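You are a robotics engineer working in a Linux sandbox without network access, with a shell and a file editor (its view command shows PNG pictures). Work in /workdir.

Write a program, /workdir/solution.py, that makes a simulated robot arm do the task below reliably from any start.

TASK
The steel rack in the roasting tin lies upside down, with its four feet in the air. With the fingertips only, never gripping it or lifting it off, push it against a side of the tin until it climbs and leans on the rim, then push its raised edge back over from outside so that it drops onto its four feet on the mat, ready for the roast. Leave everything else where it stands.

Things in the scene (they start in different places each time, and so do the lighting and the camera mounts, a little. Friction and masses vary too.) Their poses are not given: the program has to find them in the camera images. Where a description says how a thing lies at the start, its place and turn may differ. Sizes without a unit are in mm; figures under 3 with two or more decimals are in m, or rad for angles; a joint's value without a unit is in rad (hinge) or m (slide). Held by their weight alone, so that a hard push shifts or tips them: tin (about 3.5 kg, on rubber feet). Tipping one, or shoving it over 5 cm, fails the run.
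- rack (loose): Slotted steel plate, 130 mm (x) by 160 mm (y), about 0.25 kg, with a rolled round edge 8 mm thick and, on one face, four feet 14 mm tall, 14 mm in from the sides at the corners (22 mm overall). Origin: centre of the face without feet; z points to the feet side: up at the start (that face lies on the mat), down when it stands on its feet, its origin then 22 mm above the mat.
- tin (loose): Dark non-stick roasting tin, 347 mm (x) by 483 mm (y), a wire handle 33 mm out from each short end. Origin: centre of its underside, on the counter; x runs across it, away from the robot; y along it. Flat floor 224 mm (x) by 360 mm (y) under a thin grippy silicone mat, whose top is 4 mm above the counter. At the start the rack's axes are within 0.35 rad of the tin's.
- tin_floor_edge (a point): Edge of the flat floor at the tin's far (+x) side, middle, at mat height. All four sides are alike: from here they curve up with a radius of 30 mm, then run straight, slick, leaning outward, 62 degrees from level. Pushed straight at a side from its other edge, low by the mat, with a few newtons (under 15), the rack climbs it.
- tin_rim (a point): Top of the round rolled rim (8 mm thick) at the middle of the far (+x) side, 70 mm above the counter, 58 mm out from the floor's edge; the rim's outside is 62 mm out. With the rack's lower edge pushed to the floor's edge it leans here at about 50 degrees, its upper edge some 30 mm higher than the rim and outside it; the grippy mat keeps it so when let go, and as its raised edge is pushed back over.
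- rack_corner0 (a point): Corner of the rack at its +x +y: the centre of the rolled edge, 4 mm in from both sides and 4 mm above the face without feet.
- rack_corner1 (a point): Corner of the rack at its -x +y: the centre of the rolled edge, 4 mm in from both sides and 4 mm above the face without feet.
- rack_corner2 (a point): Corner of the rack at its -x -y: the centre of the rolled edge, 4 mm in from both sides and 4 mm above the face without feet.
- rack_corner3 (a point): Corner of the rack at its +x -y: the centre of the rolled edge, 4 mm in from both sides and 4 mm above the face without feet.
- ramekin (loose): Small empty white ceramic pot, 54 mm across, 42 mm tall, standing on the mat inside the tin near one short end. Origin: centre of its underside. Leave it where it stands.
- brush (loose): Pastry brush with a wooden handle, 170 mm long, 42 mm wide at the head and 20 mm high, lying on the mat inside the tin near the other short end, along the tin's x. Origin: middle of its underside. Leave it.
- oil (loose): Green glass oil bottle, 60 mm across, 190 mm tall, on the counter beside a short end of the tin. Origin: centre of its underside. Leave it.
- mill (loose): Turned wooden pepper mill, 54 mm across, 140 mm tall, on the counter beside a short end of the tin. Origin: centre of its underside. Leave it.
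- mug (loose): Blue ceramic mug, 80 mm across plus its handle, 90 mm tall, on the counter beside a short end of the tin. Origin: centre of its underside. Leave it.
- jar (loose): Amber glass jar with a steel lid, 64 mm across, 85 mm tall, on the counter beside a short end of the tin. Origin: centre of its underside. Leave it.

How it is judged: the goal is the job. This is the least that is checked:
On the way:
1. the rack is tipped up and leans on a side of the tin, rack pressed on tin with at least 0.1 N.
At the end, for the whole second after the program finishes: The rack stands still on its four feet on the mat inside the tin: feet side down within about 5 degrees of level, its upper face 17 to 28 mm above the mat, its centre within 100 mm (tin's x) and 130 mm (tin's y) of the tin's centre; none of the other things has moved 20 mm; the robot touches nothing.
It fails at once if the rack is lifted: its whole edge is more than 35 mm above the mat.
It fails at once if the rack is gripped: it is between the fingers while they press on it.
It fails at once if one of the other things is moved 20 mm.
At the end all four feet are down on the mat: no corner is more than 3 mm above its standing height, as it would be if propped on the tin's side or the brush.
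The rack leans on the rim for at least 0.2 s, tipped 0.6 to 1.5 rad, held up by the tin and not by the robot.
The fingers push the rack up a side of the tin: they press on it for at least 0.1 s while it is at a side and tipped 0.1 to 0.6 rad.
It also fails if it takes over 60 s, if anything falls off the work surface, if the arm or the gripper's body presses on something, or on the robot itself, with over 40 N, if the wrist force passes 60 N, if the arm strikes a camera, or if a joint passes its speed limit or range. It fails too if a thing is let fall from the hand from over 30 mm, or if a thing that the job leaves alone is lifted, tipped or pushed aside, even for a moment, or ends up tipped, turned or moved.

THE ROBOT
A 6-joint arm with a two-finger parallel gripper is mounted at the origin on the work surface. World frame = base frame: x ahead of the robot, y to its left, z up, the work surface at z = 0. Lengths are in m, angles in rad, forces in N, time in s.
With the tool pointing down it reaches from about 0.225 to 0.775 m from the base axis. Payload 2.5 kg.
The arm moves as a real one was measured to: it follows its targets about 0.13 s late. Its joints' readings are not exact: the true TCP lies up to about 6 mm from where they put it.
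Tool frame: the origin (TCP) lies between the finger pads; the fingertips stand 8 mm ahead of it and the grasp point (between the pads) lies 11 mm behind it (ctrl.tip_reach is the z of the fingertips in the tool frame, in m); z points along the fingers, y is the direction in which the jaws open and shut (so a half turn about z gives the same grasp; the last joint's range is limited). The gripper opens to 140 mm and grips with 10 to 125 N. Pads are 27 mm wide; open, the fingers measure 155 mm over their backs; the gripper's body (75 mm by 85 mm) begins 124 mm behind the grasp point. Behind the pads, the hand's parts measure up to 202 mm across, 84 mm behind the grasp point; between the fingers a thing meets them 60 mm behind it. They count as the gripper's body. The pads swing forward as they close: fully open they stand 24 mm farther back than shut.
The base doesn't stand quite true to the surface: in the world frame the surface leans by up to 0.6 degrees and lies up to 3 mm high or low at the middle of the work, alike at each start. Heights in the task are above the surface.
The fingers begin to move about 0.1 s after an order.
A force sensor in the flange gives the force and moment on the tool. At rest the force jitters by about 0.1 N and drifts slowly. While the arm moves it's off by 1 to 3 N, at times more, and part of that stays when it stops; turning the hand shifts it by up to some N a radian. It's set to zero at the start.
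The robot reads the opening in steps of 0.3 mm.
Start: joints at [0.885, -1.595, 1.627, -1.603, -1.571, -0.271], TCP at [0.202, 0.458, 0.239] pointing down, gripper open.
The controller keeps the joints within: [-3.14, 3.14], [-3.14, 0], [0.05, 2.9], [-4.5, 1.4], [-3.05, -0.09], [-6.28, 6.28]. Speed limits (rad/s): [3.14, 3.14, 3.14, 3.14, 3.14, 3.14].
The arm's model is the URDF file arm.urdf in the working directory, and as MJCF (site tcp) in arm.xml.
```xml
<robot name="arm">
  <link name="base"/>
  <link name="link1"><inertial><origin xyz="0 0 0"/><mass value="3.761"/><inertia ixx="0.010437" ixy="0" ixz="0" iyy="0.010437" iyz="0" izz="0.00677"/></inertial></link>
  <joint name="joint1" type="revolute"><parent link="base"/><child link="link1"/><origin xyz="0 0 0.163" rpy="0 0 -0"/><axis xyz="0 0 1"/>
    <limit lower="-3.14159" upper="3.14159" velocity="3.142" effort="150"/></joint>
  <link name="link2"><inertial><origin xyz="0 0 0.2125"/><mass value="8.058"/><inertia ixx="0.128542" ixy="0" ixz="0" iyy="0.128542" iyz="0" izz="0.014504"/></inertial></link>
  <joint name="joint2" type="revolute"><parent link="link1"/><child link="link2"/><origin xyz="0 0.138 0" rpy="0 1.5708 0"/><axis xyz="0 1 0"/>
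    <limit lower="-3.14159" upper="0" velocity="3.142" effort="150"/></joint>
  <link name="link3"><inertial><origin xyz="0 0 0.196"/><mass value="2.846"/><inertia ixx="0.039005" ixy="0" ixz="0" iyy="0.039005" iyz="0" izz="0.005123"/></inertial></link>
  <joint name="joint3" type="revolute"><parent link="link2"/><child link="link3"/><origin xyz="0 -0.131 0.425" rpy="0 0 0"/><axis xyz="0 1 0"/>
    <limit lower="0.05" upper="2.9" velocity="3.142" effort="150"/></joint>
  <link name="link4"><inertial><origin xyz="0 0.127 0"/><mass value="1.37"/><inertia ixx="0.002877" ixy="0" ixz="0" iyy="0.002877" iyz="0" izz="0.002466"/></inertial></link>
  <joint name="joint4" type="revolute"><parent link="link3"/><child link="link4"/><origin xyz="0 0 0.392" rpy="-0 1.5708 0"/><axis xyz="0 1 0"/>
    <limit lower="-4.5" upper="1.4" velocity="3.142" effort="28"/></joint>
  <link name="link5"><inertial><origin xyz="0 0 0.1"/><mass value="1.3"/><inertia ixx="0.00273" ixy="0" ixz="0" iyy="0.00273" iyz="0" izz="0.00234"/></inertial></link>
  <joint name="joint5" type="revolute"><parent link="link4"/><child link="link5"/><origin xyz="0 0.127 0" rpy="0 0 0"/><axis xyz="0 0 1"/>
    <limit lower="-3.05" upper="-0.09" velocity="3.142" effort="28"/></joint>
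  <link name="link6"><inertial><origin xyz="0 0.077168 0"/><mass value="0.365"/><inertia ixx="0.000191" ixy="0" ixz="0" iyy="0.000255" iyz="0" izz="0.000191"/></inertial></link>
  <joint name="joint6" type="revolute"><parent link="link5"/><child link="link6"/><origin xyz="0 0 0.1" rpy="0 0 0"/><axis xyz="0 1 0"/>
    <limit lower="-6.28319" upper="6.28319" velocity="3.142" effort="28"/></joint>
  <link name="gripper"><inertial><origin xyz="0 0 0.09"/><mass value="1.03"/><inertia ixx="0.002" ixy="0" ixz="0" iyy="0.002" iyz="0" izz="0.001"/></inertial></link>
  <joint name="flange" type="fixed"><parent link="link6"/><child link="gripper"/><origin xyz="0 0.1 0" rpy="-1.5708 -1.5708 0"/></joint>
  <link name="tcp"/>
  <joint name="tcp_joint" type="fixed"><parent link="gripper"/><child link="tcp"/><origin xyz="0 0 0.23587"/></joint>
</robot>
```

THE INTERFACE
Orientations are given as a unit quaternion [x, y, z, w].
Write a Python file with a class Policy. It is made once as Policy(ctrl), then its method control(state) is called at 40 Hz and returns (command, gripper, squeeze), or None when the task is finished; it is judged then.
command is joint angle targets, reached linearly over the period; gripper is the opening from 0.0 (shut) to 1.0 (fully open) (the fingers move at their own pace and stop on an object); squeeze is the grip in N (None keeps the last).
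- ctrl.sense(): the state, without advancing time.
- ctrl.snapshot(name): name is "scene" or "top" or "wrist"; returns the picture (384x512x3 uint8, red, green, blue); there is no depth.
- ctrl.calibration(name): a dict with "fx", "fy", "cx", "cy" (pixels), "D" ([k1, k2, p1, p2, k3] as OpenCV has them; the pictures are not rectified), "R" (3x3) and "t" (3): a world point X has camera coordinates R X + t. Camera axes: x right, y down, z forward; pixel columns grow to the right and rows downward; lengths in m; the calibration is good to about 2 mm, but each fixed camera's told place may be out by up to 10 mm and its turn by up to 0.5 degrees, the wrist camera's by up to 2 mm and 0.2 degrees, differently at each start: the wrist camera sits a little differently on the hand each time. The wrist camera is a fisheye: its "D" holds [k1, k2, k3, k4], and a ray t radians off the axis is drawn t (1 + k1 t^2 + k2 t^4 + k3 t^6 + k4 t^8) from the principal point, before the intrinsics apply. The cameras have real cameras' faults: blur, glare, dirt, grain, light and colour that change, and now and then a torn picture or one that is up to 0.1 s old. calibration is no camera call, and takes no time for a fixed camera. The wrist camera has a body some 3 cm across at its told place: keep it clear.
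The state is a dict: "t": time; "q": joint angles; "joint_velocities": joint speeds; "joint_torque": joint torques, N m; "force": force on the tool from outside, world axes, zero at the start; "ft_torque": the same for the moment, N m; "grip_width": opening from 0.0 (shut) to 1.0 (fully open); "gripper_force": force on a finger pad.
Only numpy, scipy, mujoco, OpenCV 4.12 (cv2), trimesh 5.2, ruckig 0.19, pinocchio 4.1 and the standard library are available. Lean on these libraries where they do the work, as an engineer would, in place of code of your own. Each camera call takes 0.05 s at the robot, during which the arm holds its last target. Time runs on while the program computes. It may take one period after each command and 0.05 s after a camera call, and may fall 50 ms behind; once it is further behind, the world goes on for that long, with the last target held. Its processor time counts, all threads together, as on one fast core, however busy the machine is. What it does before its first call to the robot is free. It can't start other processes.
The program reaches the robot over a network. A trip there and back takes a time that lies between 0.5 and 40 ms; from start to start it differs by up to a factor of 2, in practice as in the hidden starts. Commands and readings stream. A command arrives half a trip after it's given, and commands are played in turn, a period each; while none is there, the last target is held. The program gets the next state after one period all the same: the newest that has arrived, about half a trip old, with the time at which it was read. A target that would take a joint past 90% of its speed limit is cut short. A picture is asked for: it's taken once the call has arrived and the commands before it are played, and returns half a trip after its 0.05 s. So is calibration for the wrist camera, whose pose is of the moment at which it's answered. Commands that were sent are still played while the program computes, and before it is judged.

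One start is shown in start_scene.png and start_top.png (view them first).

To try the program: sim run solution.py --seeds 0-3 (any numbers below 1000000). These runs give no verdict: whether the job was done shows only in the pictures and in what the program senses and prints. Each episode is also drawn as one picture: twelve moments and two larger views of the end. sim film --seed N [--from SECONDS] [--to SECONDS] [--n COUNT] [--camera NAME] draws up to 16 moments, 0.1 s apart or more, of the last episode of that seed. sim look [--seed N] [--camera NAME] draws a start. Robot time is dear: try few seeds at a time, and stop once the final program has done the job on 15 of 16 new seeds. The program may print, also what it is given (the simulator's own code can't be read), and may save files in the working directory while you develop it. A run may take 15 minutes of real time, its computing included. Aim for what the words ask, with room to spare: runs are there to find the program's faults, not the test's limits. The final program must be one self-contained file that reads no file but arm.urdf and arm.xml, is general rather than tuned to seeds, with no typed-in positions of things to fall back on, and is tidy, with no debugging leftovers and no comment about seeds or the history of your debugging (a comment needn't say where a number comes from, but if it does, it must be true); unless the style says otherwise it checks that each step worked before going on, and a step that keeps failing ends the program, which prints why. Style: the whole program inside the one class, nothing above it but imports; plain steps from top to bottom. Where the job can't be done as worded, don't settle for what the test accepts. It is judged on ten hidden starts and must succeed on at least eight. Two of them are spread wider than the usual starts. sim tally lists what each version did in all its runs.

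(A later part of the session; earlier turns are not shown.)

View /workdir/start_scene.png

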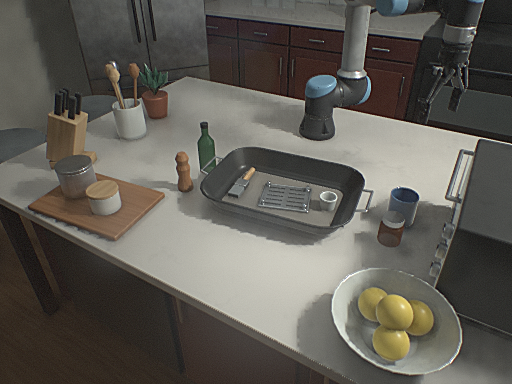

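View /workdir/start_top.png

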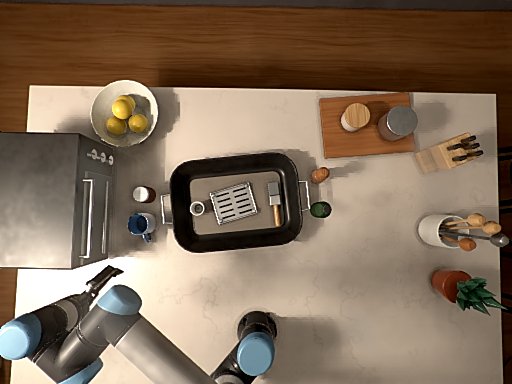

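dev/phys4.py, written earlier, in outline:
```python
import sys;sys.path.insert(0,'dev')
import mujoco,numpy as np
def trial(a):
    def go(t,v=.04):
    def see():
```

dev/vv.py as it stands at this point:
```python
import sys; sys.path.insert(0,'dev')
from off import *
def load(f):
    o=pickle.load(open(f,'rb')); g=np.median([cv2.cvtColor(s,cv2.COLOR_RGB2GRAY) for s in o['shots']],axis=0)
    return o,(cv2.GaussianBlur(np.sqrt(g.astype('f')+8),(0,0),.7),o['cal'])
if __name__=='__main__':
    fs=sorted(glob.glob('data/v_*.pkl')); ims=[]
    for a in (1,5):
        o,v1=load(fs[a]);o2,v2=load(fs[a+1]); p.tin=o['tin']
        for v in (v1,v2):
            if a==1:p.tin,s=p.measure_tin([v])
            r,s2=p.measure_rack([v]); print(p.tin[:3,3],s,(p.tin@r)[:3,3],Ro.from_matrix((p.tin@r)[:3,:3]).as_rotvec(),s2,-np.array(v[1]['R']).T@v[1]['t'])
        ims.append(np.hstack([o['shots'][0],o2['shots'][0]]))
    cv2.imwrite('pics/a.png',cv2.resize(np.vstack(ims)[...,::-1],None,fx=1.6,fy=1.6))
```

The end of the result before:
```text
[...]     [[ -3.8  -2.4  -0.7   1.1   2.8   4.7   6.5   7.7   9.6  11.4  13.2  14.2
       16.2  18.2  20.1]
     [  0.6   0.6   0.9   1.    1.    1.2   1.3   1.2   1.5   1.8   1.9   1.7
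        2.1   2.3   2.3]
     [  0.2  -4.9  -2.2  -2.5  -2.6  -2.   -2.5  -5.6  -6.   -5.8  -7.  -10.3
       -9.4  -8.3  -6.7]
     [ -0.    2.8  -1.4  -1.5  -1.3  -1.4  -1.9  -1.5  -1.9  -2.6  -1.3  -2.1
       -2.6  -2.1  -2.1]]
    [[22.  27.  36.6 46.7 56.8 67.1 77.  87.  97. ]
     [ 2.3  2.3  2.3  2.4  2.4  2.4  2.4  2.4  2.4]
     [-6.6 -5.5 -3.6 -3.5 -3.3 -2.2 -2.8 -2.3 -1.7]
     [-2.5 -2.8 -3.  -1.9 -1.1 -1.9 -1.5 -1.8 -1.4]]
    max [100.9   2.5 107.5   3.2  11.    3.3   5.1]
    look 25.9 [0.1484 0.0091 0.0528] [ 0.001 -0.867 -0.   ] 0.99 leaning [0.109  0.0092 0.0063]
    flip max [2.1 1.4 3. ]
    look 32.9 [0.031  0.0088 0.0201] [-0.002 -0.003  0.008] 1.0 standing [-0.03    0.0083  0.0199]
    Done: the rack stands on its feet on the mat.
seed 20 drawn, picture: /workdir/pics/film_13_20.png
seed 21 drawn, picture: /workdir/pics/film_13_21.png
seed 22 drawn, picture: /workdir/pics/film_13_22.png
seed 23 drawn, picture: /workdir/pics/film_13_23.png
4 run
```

```bash
cd /workdir; cat > dev/p6.py <<'E'
import sys;sys.path.insert(0,'dev')
from phys4 import *
def trial(a):
    lo_s,stopx,seed=a
    r=np.random.default_rng(seed); mm=r.uniform(.8,1.3); mw=r.uniform(.25,.4); mf=r.uniform(.6,.75)
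    yaw=r.choice([-1,1])*r.uniform(.2,.37); x0=r.uniform(-.01,.028); y0=r.uniform(-.025,.025); ey=r.normal()*.002
    hx=.0075;m=model(mm,mw,mf,hx,.0135);d=mujoco.MjData(m); h=.0015
    d.qpos[:7]=[x0,y0,0,np.cos(yaw/2),0,0,np.sin(yaw/2)]; d.qpos[7:]=d.ctrl[:]=[-.3,0,.1,0]; mujoco.mj_forward(m,d)
    S=dict(y=0)
    def go(t,v=.04):
        a=d.ctrl.copy();n=int(np.linalg.norm((t-a)[:3])/v*100)+1
        for i in range(n+8):
            d.ctrl[:]=a+(t-a)*min(1,(i+1)/n); mujoco.mj_step(m,d,10)
            R=d.xmat[1].reshape(3,3); S['y']=max(S['y'],abs(d.xpos[1][1])+abs(R[1,0])*.065+abs(R[1,1])*.08)
    def see():
        c,yw,t=pose(d); lo=c+d.xmat[1].reshape(3,3)@[-.061,0,.004]; return lo+[0,ey,0],yw+r.normal()*.003,t
    def at(lo,yw,off,gap):
        b=.004+hx+gap; return np.array([lo[0]-b*np.cos(yw)-off*np.sin(yw),lo[1]-b*np.sin(yw)+off*np.cos(yw),h,yw])
    lo,yw,t=see(); n=0; e0=abs(y0)+.065*abs(np.sin(yaw))+.08*np.cos(yaw)
    sg=np.sign(yw); d.qpos[7:]=d.ctrl[:]=at(lo,yw,sg*.055,.005); go(at(lo,yw,sg*.055,0))
    while yw*sg>.025 and n<10 and lo[0]<stopx:
        s=np.clip(abs(yw)*.12,.004,.018); p=d.ctrl.copy(); p[0]+=s; p[1]+=s*sg*np.clip(.3-sg*d.xpos[1][1]/.03,lo_s,.7); p[3]=yw; go(p); lo,yw,t=see(); n+=1
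    go(d.ctrl-[.007,0,0,0]); lo,yw,t=see(); go(at(lo,yw,0,.005))
    mid=(lo[0],yw,lo[1]); go(np.array([.108-.004-hx,lo[1],.003,0]))
    go(d.ctrl-[.02,0,0,0]); mujoco.mj_step(m,d,300); lo,yw,t=see()
    return [x0,y0,yaw,n,*mid,S['y'],S['y']-e0,lo[1],yw,t]
if __name__=='__main__':
    from multiprocessing import Pool
    np.set_printoptions(precision=3,suppress=True,linewidth=170)
    for a in ((0,1),(.2,1),(.2,-.003),(.3,-.003)):
        R=np.array(Pool(4).map(trial,[(*a,s) for s in range(80)]))
        bad=(abs(R[:,-2])>.03)|(R[:,-1]<.8)|(R[:,8]>.006)
        print(a,'bad',bad.sum(),'\nmax',R.max(0),'\nmin',R.min(0));print(R[bad])
E
python dev/p6.py; python - <<'E'
import pickle,glob,cv2,numpy as np
ids=sorted({f.split('_')[1] for f in glob.glob('data/v_*.pkl')})[-4:]
rows=[]
for i in ids:
    fs=sorted(glob.glob(f'data/v_{i}_*')); rows.append(np.hstack([pickle.load(open(f,'rb'))['shots'][0][...,::-1] for f in (fs[3],fs[4],fs[-2],fs[-1])]))
cv2.imwrite('pics/a.png',np.vstack(rows))
E
```

View /workdir/pics/a.png

```text
(0, 1) bad 0 
max [0.028 0.025 0.368 7.    0.011 0.034 0.018 0.122 0.    0.018 0.007 0.851] 
min [-0.01  -0.025 -0.365  3.    -0.041 -0.031 -0.02   0.093 -0.    -0.02  -0.008  0.848]
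[]
(0.2, 1) bad 0 
max [0.028 0.025 0.368 6.    0.008 0.034 0.02  0.122 0.001 0.02  0.007 0.851] 
min [-0.01  -0.025 -0.365  3.    -0.041 -0.031 -0.02   0.093 -0.    -0.02  -0.008  0.848]
[]
(0.2, -0.003) bad 0 
max [0.028 0.025 0.368 6.    0.005 0.046 0.02  0.122 0.001 0.02  0.008 0.851] 
min [-0.01  -0.025 -0.365  2.    -0.041 -0.078 -0.02   0.093 -0.    -0.02  -0.008  0.848]
[]
(0.3, -0.003) bad 0 
max [0.028 0.025 0.368 6.    0.005 0.046 0.023 0.122 0.001 0.023 0.008 0.851] 
min [-0.01  -0.025 -0.365  3.    -0.041 -0.045 -0.022  0.093 -0.    -0.022 -0.008  0.848]
[]
```

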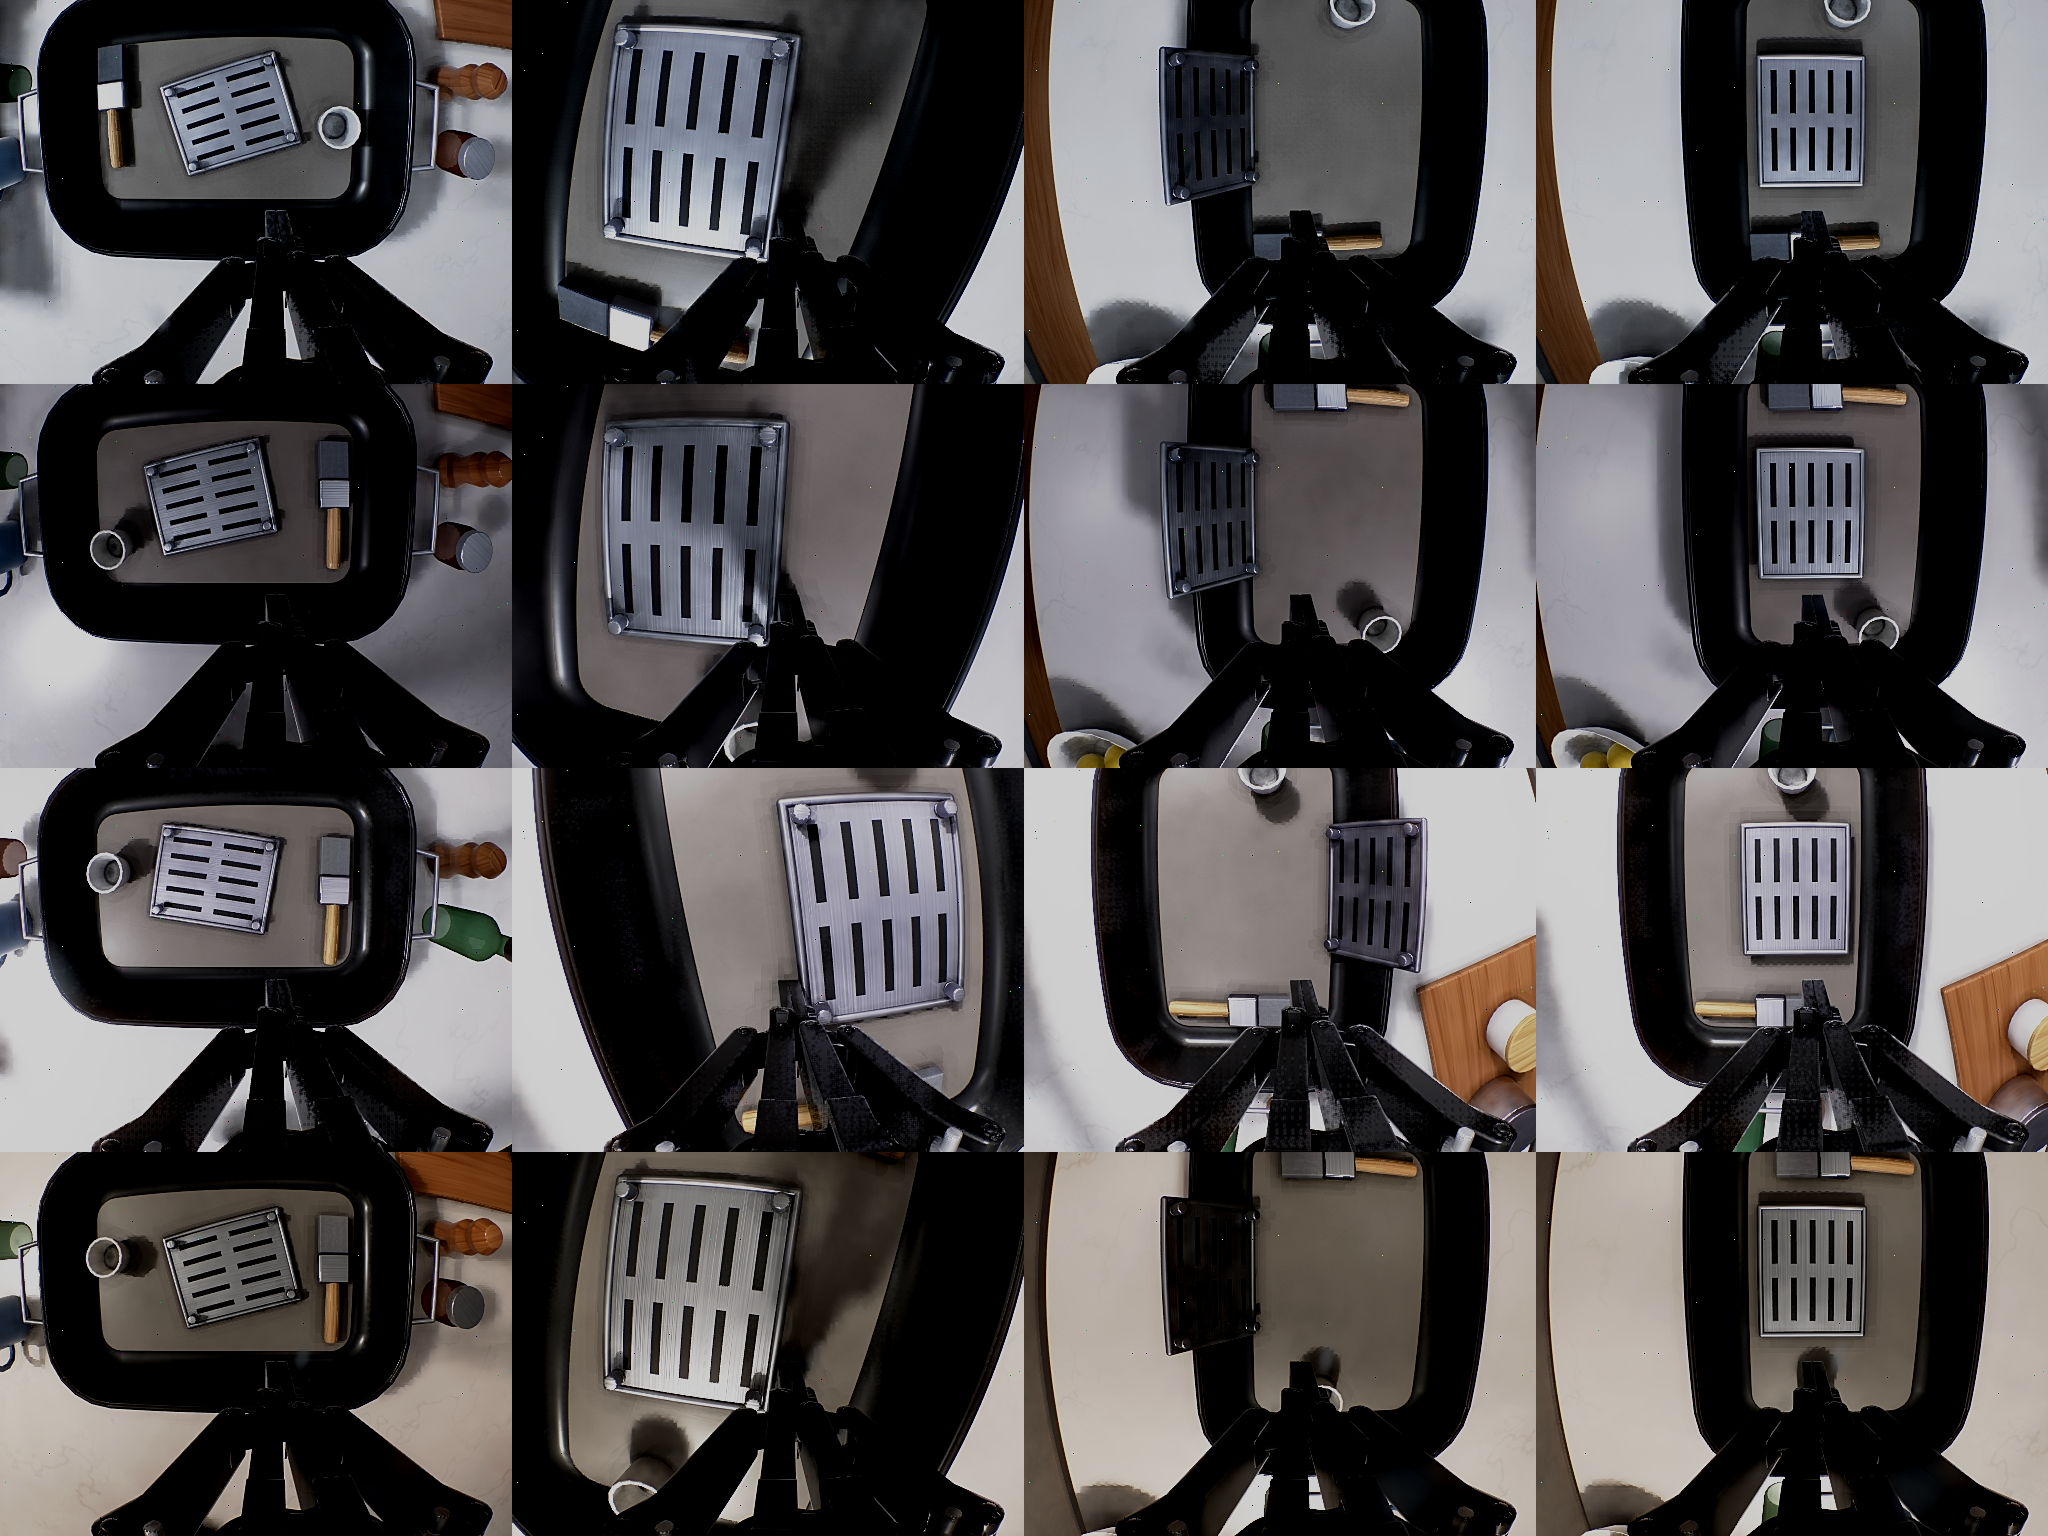

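```bash
cd /workdir; cp solution.py dev/v2.py; cat > solution.py <<'E'
import cv2
import mujoco
import numpy as np
from scipy.optimize import least_squares
from scipy.spatial.transform import Rotation


class Policy:
    """Turns the rack over: up the tin's far side, then back over onto its feet.

    The fingers stay shut, and the back of one fingertip does the pushing.
    Poses are 4x4 matrices. The tin's frame has its origin at the centre of the mat's top.
    The rack's frame has its origin amid the rolled edge and z out of the face that is up.
    Steps are generators that yield once per control period.
    """

    class Failed(Exception):
        """A step cannot be done."""

    DT = 0.025

    # The tin, in its frame.
    FLOOR_X = 0.112                         # where the long sides begin to curve up
    MAT = np.array([0.110, 0.178])          # half sizes of the mat's visible outline
    MAT_CORNER = 0.025
    MAT_TOP = 0.004                         # above the counter

    # The rack, in its frame.
    PLATE = np.array([0.065, 0.080])        # half sizes
    EDGE_X, EDGE_R = 0.061, 0.004           # centre and radius of the rolled edge
    SLOTS = [(0.022 * i, y) for i in range(-2, 3) for y in (-0.034, 0.034)]
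    SLOT = np.array([0.0035, 0.026])        # half sizes
    SLOT_Z = 0.0015

    # The rack in the tin's frame.
    STANDING_Z = 0.018                      # its origin, when on its feet
    STEEP_X = 0.024                         # until its near edge is here, it is hardest to push
    LEAN_X, LEAN_TILT = 0.108, 0.87         # its near edge and its tilt, when pushed all the way up

    # The hand.
    LEAD = 0.0075 + EDGE_R                  # from the TCP to the centre of an edge that a fingertip pushes
    LOW, HIGH = 0.0006, 0.0025              # fingertips above the mat at the start and end of a push
    SAG = 0.00007                           # how far the arm gives way downward per newton of push

    def __init__(self, ctrl):
        self.ctrl = ctrl
        self.model = mujoco.MjModel.from_xml_path("arm.xml")
        self.data = mujoco.MjData(self.model)
        self.state = None
        self.q = None                       # joint targets
        self.twist = np.zeros(6)            # added to the joints' readings
        self.tin = None                     # in the world, as the cameras see it
        self.felt_z = 0.0                   # the mat in the tin's frame, as the fingertips feel it
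        self.side = 0                       # the wrist camera is towards the tin's +x (0), +y (1) or -y (-1)
        self.steps = self.job()

    def control(self, state):
        self.state = state
        if self.q is None:
            self.q = np.array(state["q"])
        try:
            next(self.steps)
        except StopIteration:
            return None
        return self.q, 0.0, 10.0

    # ------------------------------------------------------------------ the job

    def job(self):
        try:
            yield from self.find_tin()
            yield from self.calibrate()
            rack = yield from self.look(-0.07, -0.06, 0.22)
            self.side = -1 if self.yaw(rack) > 0 else 1     # keeps the camera over the rack while squaring it
            for _ in range(3):
                if self.lie(rack) in ("flat", "part way up") and self.state["t"] < 36:
                    rack = yield from self.square_up(rack)
                    yield from self.push_up(rack)
                    rack = yield from self.look(0.03, -0.06 * self.side, 0.19)
                if self.lie(rack) == "leaning" and self.state["t"] < 51:
                    yield from self.push_over(rack)
                    rack = yield from self.look(0.03, -0.06 * self.side, 0.19)
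                if self.lie(rack) == "standing":
                    print("Done: the rack stands on its feet on the mat.")
                    return
            raise self.Failed(f"the rack is {self.lie(rack)}, and no try or time is left for it")
        except self.Failed as why:
            print(f"Stopped: {why}.")
            yield from self.rise(0.2)
            yield from self.wait(0.3)

    def find_tin(self):
        """Search the arm's reach for the tin with the top camera, and bring the hand over it."""
        workspace = self.pose(0.5, 0.0, self.MAT_TOP)
        for _ in range(3):
            self.tin, score = self.search(self.view("top"), workspace, self.mat_picture(0.005), 0.005, (0.25, 0.35), 0.8)
            if score > 0.55:
                break
            yield from self.wait(0.3)
        else:
            raise self.Failed("the top camera does not show the tin")
        yield from self.rise(0.29)
        yield from self.move(self.hand(-0.07, 0.06, 0.27), 0.4)

    def calibrate(self):
        """Measure the tin, and the last joint's offset: the one with which two views of the tin agree."""
        hands, offsets = [], []
        for y in (0.06, -0.06):
            yield from self.look_at_tin(y)
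            hands.append(complex(*self.fk(self.q)[:2, 3]))
            offsets.append(complex(*self.tin[:2, 3]) - hands[-1])
        twist = -np.angle((hands[1] - hands[0]) / (offsets[0] - offsets[1]))
        if abs(twist) > 0.15:
            raise self.Failed("two views of the tin do not agree")
        tin_in_hand = np.linalg.inv(self.fk(self.q)) @ self.tin
        self.twist[5] = twist
        self.tin = self.fk(self.q) @ tin_in_hand

    def look_at_tin(self, y):
        """Measure the tin with the wrist camera."""
        for retry in range(3):
            yield from self.move(self.hand(-0.07 - 0.015 * retry, y, 0.22 + 0.025 * retry), 0.25)
            yield from self.wait(0.35)
            tin, share = self.measure_tin(self.view("wrist"))
            if share > 0.6:
                self.tin = tin
                return
        raise self.Failed("the wrist camera does not show the tin clearly")

    def look(self, x, y, z):
        """Measure the rack from a place over the tin; returns its pose in the tin's frame."""
        for retry in range(3):
            yield from self.move(self.hand(x - 0.025 * retry, y, z + 0.02 * retry), 0.25)
            yield from self.wait(0.3)
            view = self.view("wrist")
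            rack, share = self.measure_rack(view, self.rack_guesses())
            if share < 0.6:
                rack, share = self.measure_silhouette(view)
            if share >= 0.6 and self.lie(rack) != "askew":
                print(f"{self.state['t']:.1f} s: the rack is {self.lie(rack)}, at {np.round(1000 * rack[:3, 3])} mm "
                      f"in the tin, turned {self.yaw(rack):.2f} and tipped {self.tilt(rack):.2f} rad.")
                return rack
        raise self.Failed("the rack lies askew" if share >= 0.6 else "the wrist camera does not show the rack clearly")

    def lie(self, rack):
        """Name how the rack lies."""
        if self.tilt(rack) < 0.08 and abs(rack[2, 3] - self.STANDING_Z) < 0.007:
            return "standing"
        if abs(self.near_edge(rack)[2] - self.EDGE_R) > 0.008 or abs(self.yaw(rack)) > 0.6:
            return "askew"
        if self.tilt(rack) < 0.1:
            return "flat"
        return "leaning" if self.tilt(rack) > 0.7 and abs(self.yaw(rack)) < 0.1 else "part way up"

    def square_up(self, rack):
        """Feel for the mat behind the rack, then nudge its trailing corner until it is square to the tin."""
        sign = np.sign(self.yaw(rack))
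        turned = abs(self.yaw(rack)) > 0.04
        for along in sign * np.linspace(0.055 if turned else 0.0, 0.0, 6):
            if self.in_tin(self.behind(rack, along, 0.006, 0.0))[0] > 0.002 - self.FLOOR_X:
                break
        else:
            raise self.Failed("there is no room for the fingertips behind the rack")
        yield from self.move(self.behind(rack, along, 0.006, 0.10), 0.3)
        if not (yield from self.move(self.behind(rack, along, 0.006, 0.007), 0.12, 12.0)):
            raise self.Failed("the fingertips met something on the way down")
        yield from self.touch_mat()
        if not turned:
            return rack

        z = (self.LOW + self.HIGH) / 2
        yield from self.follow([self.behind(rack, along, 0.006, z), self.behind(rack, along, 0.0, z)], 0.04)
        for _ in range(8):
            x, y, _ = self.in_tin(self.fk(self.q))
            stroke = np.clip(0.12 * abs(self.yaw(rack)), 0.004, 0.018)
            sideways = sign * stroke * np.clip(0.3 - sign * rack[1, 3] / 0.03, 0.2, 0.7)    # steers to the tin's middle
            free = yield from self.move(self.hand(x + stroke, y + sideways, z, self.yaw(rack)), 0.05, 15.0)
            rack = yield from self.track(rack)
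            if not free or sign * self.yaw(rack) < 0.025 or self.near_edge(rack)[0] > -0.003:
                break
        yield from self.shift([-0.007, 0, 0], 0.05)
        rack = yield from self.track(rack)
        if abs(self.yaw(rack)) > 0.2:
            raise self.Failed("the rack does not turn square to the tin")
        return rack

    def track(self, rack):
        """Measure the rack again from where the hand is, after a small push."""
        for pictures in (1, 3, 5):
            yield from self.wait(0.2)
            found, share = self.measure_rack(self.view("wrist", pictures), [(rack, (0.025, 0.02), 0.2)])
            if share > 0.5:
                return found
        raise self.Failed("the wrist camera lost the rack while squaring it up")

    def push_up(self, rack):
        """Push the middle of the near edge to the floor's far edge, so that the rack climbs onto the rim.

        A fingertip that sinks while it pushes wedges the edge against the grippy mat.
        So it keeps rising a little, and makes up for the arm's sag under the load.
        """
        x, y, _ = self.near_edge(rack)
        yield from self.move(self.behind(rack, 0.0, 0.005, 0.001), 0.1)
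        if x < -0.005:
            x = -0.002
            if not (yield from self.move(self.hand(x - self.LEAD, y, self.HIGH), 0.04, 15.0)):
                raise self.Failed("the rack does not slide to the side")

        x -= 0.004
        yield from self.move(self.hand(x - self.LEAD, y, 0.0015), 0.04)
        yield from self.touch_mat()
        yield from self.move(self.hand(x - self.LEAD, y, self.LOW), 0.04)
        yield from self.wait(0.15)

        start, rest = x, np.array(self.state["force"])
        speed = load = stalled = 0.0
        while x < self.LEAN_X:
            force = (rest - self.state["force"]) @ self.tin[:3, 0]
            if force > 20.0:
                speed, stalled = 0.0, stalled + self.DT
            else:
                speed = min(speed + 0.1 * self.DT, 0.012 if x < self.STEEP_X else 0.04)
            if stalled > 1.5:
                print("The rack stuck on its way up.")
                break
            x += speed * self.DT
            load = np.clip(max(force, load - 8.0 * self.DT), 0.0, 20.0)
            z = np.interp(x - start, [0.003, 0.026], [self.LOW, self.HIGH]) + self.SAG * load
            self.q = self.ik(self.hand(x - self.LEAD, y, z))
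            yield
        yield from self.wait(0.15)
        yield from self.shift([-0.02, 0, 0], 0.06)
        yield from self.rise(0.12)

    def push_over(self, rack):
        """Push the raised edge from outside along its arc, until the rack falls back onto its feet."""
        x, y, _ = self.near_edge(rack)
        width, tilt = 2 * self.EDGE_X, self.tilt(rack)

        def outside(angle, gap=0.0, above=0.0):
            return self.hand(x + width * np.cos(angle) + self.LEAD + gap, y,
                             self.EDGE_R + width * np.sin(angle) - 0.012 + above)

        yield from self.move(outside(tilt, 0.015, 0.06), 0.25)
        if not (yield from self.move(outside(tilt, 0.015), 0.1, 12.0)):
            raise self.Failed("the fingertips met something outside the rim")
        if not (yield from self.follow([outside(angle) for angle in np.linspace(tilt, 1.8, 12)], 0.05, 12.0)):
            print("The rack stuck on its way over.")
        yield from self.wait(0.3)
        yield from self.rise(0.17)

    # ------------------------------------------------------------------ geometry

    @staticmethod
    def pose(x, y, z, yaw=0.0, tilt=0.0):
        """A pose turned by yaw about z, its +x end then raised by tilt."""
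        T = np.eye(4)
        T[:3, :3] = Rotation.from_euler("ZY", [yaw, -tilt]).as_matrix()
        T[:3, 3] = x, y, z
        return T

    @staticmethod
    def yaw(T):
        return np.arctan2(-T[0, 1], T[1, 1])

    @staticmethod
    def tilt(T):
        return np.arccos(min(T[2, 2], 1.0))

    def in_tin(self, T):
        """The position of a world pose in the tin's frame."""
        return np.linalg.solve(self.tin, T)[:3, 3]

    def near_edge(self, rack):
        """The middle of the rack's edge that is towards the robot."""
        return (rack @ [-self.EDGE_X, 0, 0, 1])[:3]

    def tipped(self, x, y, tilt):
        """The rack's pose, square to the tin, with its near edge on the mat at x, y."""
        return self.pose(x, y, self.EDGE_R, 0, tilt) @ self.pose(self.EDGE_X, 0, 0)

    def hand(self, x, y, z, yaw=0.0):
        """The TCP's pose, pointing down, that puts the fingertips at x, y of the tin and z above the mat."""
        tcp = self.pose(x, y, z + self.felt_z + self.ctrl.tip_reach, yaw + self.side * np.pi / 2)
        return self.tin @ tcp @ np.diag([1.0, -1.0, -1.0, 1.0])

    def behind(self, rack, along, gap, z):
        """The TCP's pose with the fingertip a gap short of the near edge, some way along it from its middle."""
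        edge = self.pose(*self.near_edge(rack), self.yaw(rack))
        x, y = (edge @ [-self.LEAD - gap, along, 0, 1])[:2]
        return self.hand(x, y, z, self.yaw(rack))

    def fk(self, q):
        self.data.qpos[:] = q + self.twist
        mujoco.mj_kinematics(self.model, self.data)
        T = np.eye(4)
        T[:3, :3] = self.data.site("tcp").xmat.reshape(3, 3)
        T[:3, 3] = self.data.site("tcp").xpos
        return T

    def ik(self, goal):
        q, J = self.q.copy(), np.zeros((6, 6))
        for _ in range(10):
            T = self.fk(q)
            turn = Rotation.from_matrix(goal[:3, :3] @ T[:3, :3].T).as_rotvec()
            error = np.r_[goal[:3, 3] - T[:3, 3], turn]
            if np.linalg.norm(error) < 1e-5:
                return q
            mujoco.mj_comPos(self.model, self.data)
            mujoco.mj_jacSite(self.model, self.data, J[:3], J[3:], self.data.site("tcp").id)
            q += np.linalg.solve(J, error)
        raise self.Failed("a pose is out of the arm's reach")

    # ------------------------------------------------------------------ motion

    def wait(self, seconds):
        for _ in range(round(seconds / self.DT)):
            yield

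    def follow(self, poses, speed, limit=np.inf):
        """Go through the poses in straight lines. If the force changes by over limit, stop and return False."""
        poses = np.array([self.fk(self.q), *poses])
        turns = Rotation.from_matrix(poses[:, :3, :3])
        knots = np.c_[poses[:, :3, 3], (turns * turns[0].inv()).as_rotvec()]
        lengths = np.linalg.norm(np.diff(knots, axis=0) * [1, 1, 1, 0.2, 0.2, 0.2], axis=1)
        along = np.r_[0, np.cumsum(lengths)]
        cruise = np.ones(max(round(along[-1] / speed / self.DT), 1))
        progress = np.cumsum(np.convolve(cruise, np.hanning(int(6 + 45 * speed))))
        rest = np.array(self.state["force"])
        for distance in progress / progress[-1] * along[-1]:
            if np.linalg.norm(self.state["force"] - rest) > limit:
                self.q = np.array(self.state["q"])
                return False
            knot = np.array([np.interp(distance, along, column) for column in knots.T])
            goal = np.eye(4)
            goal[:3, :3] = (Rotation.from_rotvec(knot[3:]) * turns[0]).as_matrix()
            goal[:3, 3] = knot[:3]
            self.q = self.ik(goal)
            yield
        return True

    def move(self, goal, speed, limit=np.inf):
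        return (yield from self.follow([goal], speed, limit))

    def shift(self, offset, speed):
        """Move by an offset given in the tin's axes."""
        goal = self.fk(self.q)
        goal[:3, 3] += self.tin[:3, :3] @ offset
        yield from self.move(goal, speed)

    def rise(self, height):
        """Go straight up until the TCP is at least this high."""
        goal = self.fk(self.q)
        goal[2, 3] = max(goal[2, 3], height)
        yield from self.move(goal, 0.25)

    def touch_mat(self):
        """Creep down until the fingertips touch the mat, and take its height from there."""
        yield from self.wait(0.25)
        goal, forces, step = self.fk(self.q), [], 0.0035 * self.DT
        for _ in range(round(0.016 / step)):
            forces.append(self.state["force"][2])
            if forces[-1] - np.median(forces[-24:]) > 3.0:
                self.q = np.array(self.state["q"])
                self.felt_z = self.in_tin(self.fk(self.q))[2] - self.ctrl.tip_reach
                return
            goal[2, 3] -= step
            self.q = self.ik(goal)
            yield
        raise self.Failed("the fingertips do not find the mat")

    # ------------------------------------------------------------------ vision

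    def view(self, camera, pictures=3):
        """The median of some pictures, grey and with its shadows lifted, and the camera's calibration."""
        shots = [cv2.cvtColor(self.ctrl.snapshot(camera), cv2.COLOR_RGB2GRAY) for _ in range(pictures)]
        cal = dict(self.ctrl.calibration(camera))
        if camera == "wrist":
            untwist = self.fk(self.q - self.twist) @ np.linalg.inv(self.fk(self.q))
            pose = np.c_[cal["R"], cal["t"]] @ untwist
            cal["R"], cal["t"] = pose[:, :3], pose[:, 3]
        grey = np.median(shots, axis=0).astype(np.float32)
        return cv2.GaussianBlur(np.sqrt(grey + 8), (0, 0), 0.7), cal

    def measure_tin(self, view):
        """The tin's pose in the world from the mat's outline, and the share of the outline that agrees."""
        tin, _ = self.search(view, self.tin, self.mat_picture(0.003), 0.003, (0.04, 0.04), 0.1)
        points, normals = self.outline((0, 0, 0), self.MAT, self.MAT_CORNER + 0.005, 0.006)
        return self.fit(view, tin, points, -normals, [0, 1, 2, 5], (8, 4, 2))

    def rack_guesses(self):
        """Where to search for the rack, and how widely: anywhere on the floor, or at stages of its climb."""
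        climb = ((0.015, 0.22), (0.035, 0.40), (0.06, 0.55), (0.09, 0.72), (self.LEAN_X, self.LEAN_TILT))
        floor = (self.pose(0, 0, (self.EDGE_R + self.STANDING_Z) / 2), (0.07, 0.07), 0.6)
        return [floor] + [(self.tipped(x, 0, tilt), (0.02, 0.05), 0.1) for x, tilt in climb]

    def measure_rack(self, view, guesses):
        """The rack's pose in the tin's frame from its slots, and the share of their edges that agree."""
        picture = self.rack_picture(0.002)
        found = [self.search(view, self.tin @ guess, picture, 0.002, shift, turn) for guess, shift, turn in guesses]
        rack, _ = max(found, key=lambda item: item[1])
        slots = [self.outline((*slot, self.SLOT_Z), self.SLOT, 0.002, 0.007) for slot in self.SLOTS]
        points, normals = map(np.vstack, zip(*slots))
        rack, _ = self.fit(view, rack, points, normals, [0, 1, 2, 5], (4,))
        rack, share = self.fit(view, rack, points, normals, [0, 1, 2, 3, 4, 5], (4, 3, 2))
        return np.linalg.solve(self.tin, rack), share

    def measure_silhouette(self, view):
        """The same for a leaning rack too dark to show its slots, from its raised part against the counter."""
        points, normals = self.outline((0, 0, 0), self.PLATE, 0.006, 0.002)
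        raised = (points[:, 0] > 0.035) & ((normals[:, 0] == 0) | (abs(points[:, 1]) > 0.06))
        fits = [self.fit(view, self.tin @ self.tipped(self.LEAN_X, y, self.LEAN_TILT),
                         points[raised], normals[raised], [0, 1], (10, 4, 2)) for y in np.linspace(-0.03, 0.03, 5)]
        rack, share = max(fits, key=lambda item: item[1])
        return np.linalg.solve(self.tin, rack), share

    @staticmethod
    def project(cal, T, points):
        """The pixels of points given in the frame T."""
        X = (points @ T[:3, :3].T + T[:3, 3]) @ np.asarray(cal["R"]).T + cal["t"]
        K = np.array([[cal["fx"], 0, cal["cx"]], [0, cal["fy"], cal["cy"]], [0, 0, 1]])
        D = np.asarray(cal["D"], float)
        if len(D) == 4:
            return cv2.fisheye.distortPoints((X[:, :2] / X[:, 2:])[None], K, D)[0]
        return cv2.projectPoints(X, np.zeros(3), np.zeros(3), K, D)[0][:, 0]

    @staticmethod
    def grid(half, pixel):
        """Points a pixel apart over a rectangle about the origin."""
        x, y = (np.arange(-n, n + 1) * pixel for n in np.round(np.asarray(half) / pixel).astype(int))
        return np.stack(np.meshgrid(x, y, indexing="ij"), axis=-1)

    @staticmethod
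    def outline(centre, half, margin, spacing):
        """Points along the sides of a rectangle, a margin short of its corners, and their outward normals."""
        points, normals = [], []
        for axis, sign in ((0, 1), (0, -1), (1, 1), (1, -1)):
            normal, along = sign * np.eye(3)[axis], np.eye(3)[1 - axis]
            count = int(max(half[1 - axis] - margin, 0) / spacing)
            for i in range(-count, count + 1):
                points.append(centre + half[axis] * normal + i * spacing * along)
                normals.append(normal)
        return np.array(points), np.array(normals)

    def mat_picture(self, pixel):
        """The mat, light, within the tin's dark sides."""
        beyond = np.maximum(np.abs(self.grid(self.MAT + 0.04, pixel)) - self.MAT + self.MAT_CORNER, 0)
        return (np.linalg.norm(beyond, axis=-1) < self.MAT_CORNER).astype(np.float32)

    def rack_picture(self, pixel):
        """The plate, light, with its dark slots."""
        points = self.grid((0.057, 0.068), pixel)
        cover = [np.clip((self.SLOT - np.abs(points - slot)) / pixel + 0.5, 0, 1).prod(axis=-1) for slot in self.SLOTS]
        return (1 - np.sum(cover, axis=0)).astype(np.float32)

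    def search(self, view, guess, picture, pixel, shift, turn):
        """Slide and turn a picture in the plane of a guessed pose; returns the best pose and its correlation."""
        image, cal = view
        half = np.array(picture.shape) // 2 * pixel
        span = np.linalg.norm(half + shift)
        plane = self.grid((span, span), pixel)
        points = np.c_[plane.reshape(-1, 2), np.zeros(plane.size // 2)]
        pixels = self.project(cal, guess, points).reshape(plane.shape).astype(np.float32)
        flat = cv2.remap(image, pixels, None, cv2.INTER_LINEAR, borderMode=cv2.BORDER_REPLICATE)
        window = self.grid(half + shift, pixel)
        best = (guess, -1.0)
        for yaw in np.linspace(-turn, turn, 2 * round(turn / 0.05) + 1):
            turned = self.pose(0, 0, 0, yaw)
            cells = (window @ turned[:2, :2].T / pixel + len(flat) // 2)[..., ::-1].astype(np.float32)
            scores = cv2.matchTemplate(cv2.remap(flat, cells, None, cv2.INTER_LINEAR), picture, cv2.TM_CCOEFF_NORMED)
            if scores.max() > best[1]:
                x, y = (np.array(np.unravel_index(scores.argmax(), scores.shape)) - np.array(scores.shape) // 2) * pixel
                best = (guess @ turned @ self.pose(x, y, 0), float(scores.max()))
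        return best

    def fit(self, view, T, points, normals, free, reaches):
        """Fit edges, which get lighter along their normals, to a view.

        free picks the motions allowed, of (x, y, z, turn about x, y, z); reaches are the search
        distances in pixels, round by round. Returns the pose and the share of edge points that agree.
        """
        image, cal = view

        def moved(values):
            motion, step = np.zeros(6), np.eye(4)
            motion[free] = values
            step[:3, :3], step[:3, 3] = Rotation.from_rotvec(motion[3:]).as_matrix(), motion[:3]
            return T @ step

        def misses(values):
            return ((self.project(cal, moved(values), points) - edge) * across).sum(axis=1)[seen]

        for reach in reaches:
            at = self.project(cal, T, points)
            across = (self.project(cal, T, points + 1e-3 * np.cross(normals, [0, 0, 1])) - at)[:, ::-1] * [1, -1]
            across *= np.sign(((self.project(cal, T, points + 1e-3 * normals) - at) * across).sum(axis=1))[:, None]
            across /= np.linalg.norm(across, axis=1)[:, None]
            offsets = np.arange(-reach - 0.5, reach + 0.6, 0.25)
            samples = (at[:, None] + offsets[:, None] * across[:, None]).astype(np.float32)
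            profile = cv2.remap(image, samples, None, cv2.INTER_CUBIC, borderMode=cv2.BORDER_REPLICATE)
            rise = profile[:, 4:] - profile[:, :-4]
            peak = rise.argmax(axis=1)
            edge = at + offsets[peak + 2, None] * across
            seen = (rise.max(axis=1) > 0.2) & (peak > 0) & (peak < rise.shape[1] - 1)
            if seen.sum() < 20:
                return T, 0.0
            result = least_squares(misses, np.zeros(len(free)), loss="cauchy", f_scale=reach / 5,
                                   x_scale="jac", max_nfev=15)
            T = moved(result.x)
        return T, np.sum(np.abs(result.fun) < 1.0) / len(points)
E
cat > dev/sil.py <<'E'
import sys; sys.path.insert(0,'dev')
from vv import *
ids=sorted({f.split('_')[1] for f in glob.glob('data/v_*.pkl')})[-5:]
for i in ids:
    fs=sorted(glob.glob(f'data/v_{i}_*'))
    p.tin=load(fs[3])[0]['tin']
    for f in (fs[3],fs[-2],fs[-1]):
        o,v=load(f); r,s=p.measure_rack(v,p.rack_guesses()); t=time.process_time(); r2,s2=p.measure_silhouette(v)
        print(p.lie(r),p.near_edge(r),round(s,2),'| sil',p.lie(r2),p.near_edge(r2),round(s2,2),round(time.process_time()-t,2))
E
python dev/sil.py
```

```text
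flat [-0.0479  0.023   0.0037] 1.0 | sil leaning [ 0.108 -0.03   0.004] 0.0 0.0
leaning [0.1092 0.0063 0.0045] 0.99 | sil leaning [0.1095 0.0073 0.0057] 0.76 0.02
standing [-0.0285  0.0053  0.0181] 1.0 | sil leaning [ 0.108 -0.03   0.004] 0.0 0.0
flat [-0.0515 -0.0303  0.0033] 1.0 | sil leaning [ 0.108 -0.03   0.004] 0.0 0.0
leaning [ 0.1078 -0.0089  0.0053] 0.98 | sil leaning [ 0.1087 -0.0087  0.0048] 1.0 0.02
standing [-0.0305 -0.01    0.0165] 1.0 | sil leaning [ 0.108 -0.03   0.004] 0.0 0.0
flat [-0.0518  0.0023  0.0038] 1.0 | sil leaning [ 0.108 -0.03   0.004] 0.0 0.0
leaning [0.1073 0.0015 0.0053] 0.99 | sil leaning [ 0.1035 -0.0009 -0.0013] 0.55 0.04
standing [-0.0298  0.0006  0.0178] 1.0 | sil leaning [ 0.108 -0.03   0.004] 0.0 0.0
flat [-0.0479  0.0206  0.0043] 1.0 | sil leaning [ 0.108 -0.03   0.004] 0.0 0.0
leaning [0.109  0.0091 0.0041] 0.99 | sil leaning [0.1055 0.0094 0.0011] 0.95 0.02
standing [-0.03    0.0083  0.0179] 1.0 | sil leaning [ 0.108 -0.03   0.004] 0.0 0.0
flat [-0.0554 -0.0298  0.0042] 1.0 | sil leaning [ 0.108 -0.03   0.004] 0.0 0.0
leaning [ 0.1064 -0.0112  0.0067] 0.76 | sil leaning [ 0.1078 -0.011   0.0038] 1.0 0.02
standing [-0.0314 -0.012   0.0186] 1.0 | sil leaning [ 0.108 -0.03   0.004] 0.0 0.0
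```

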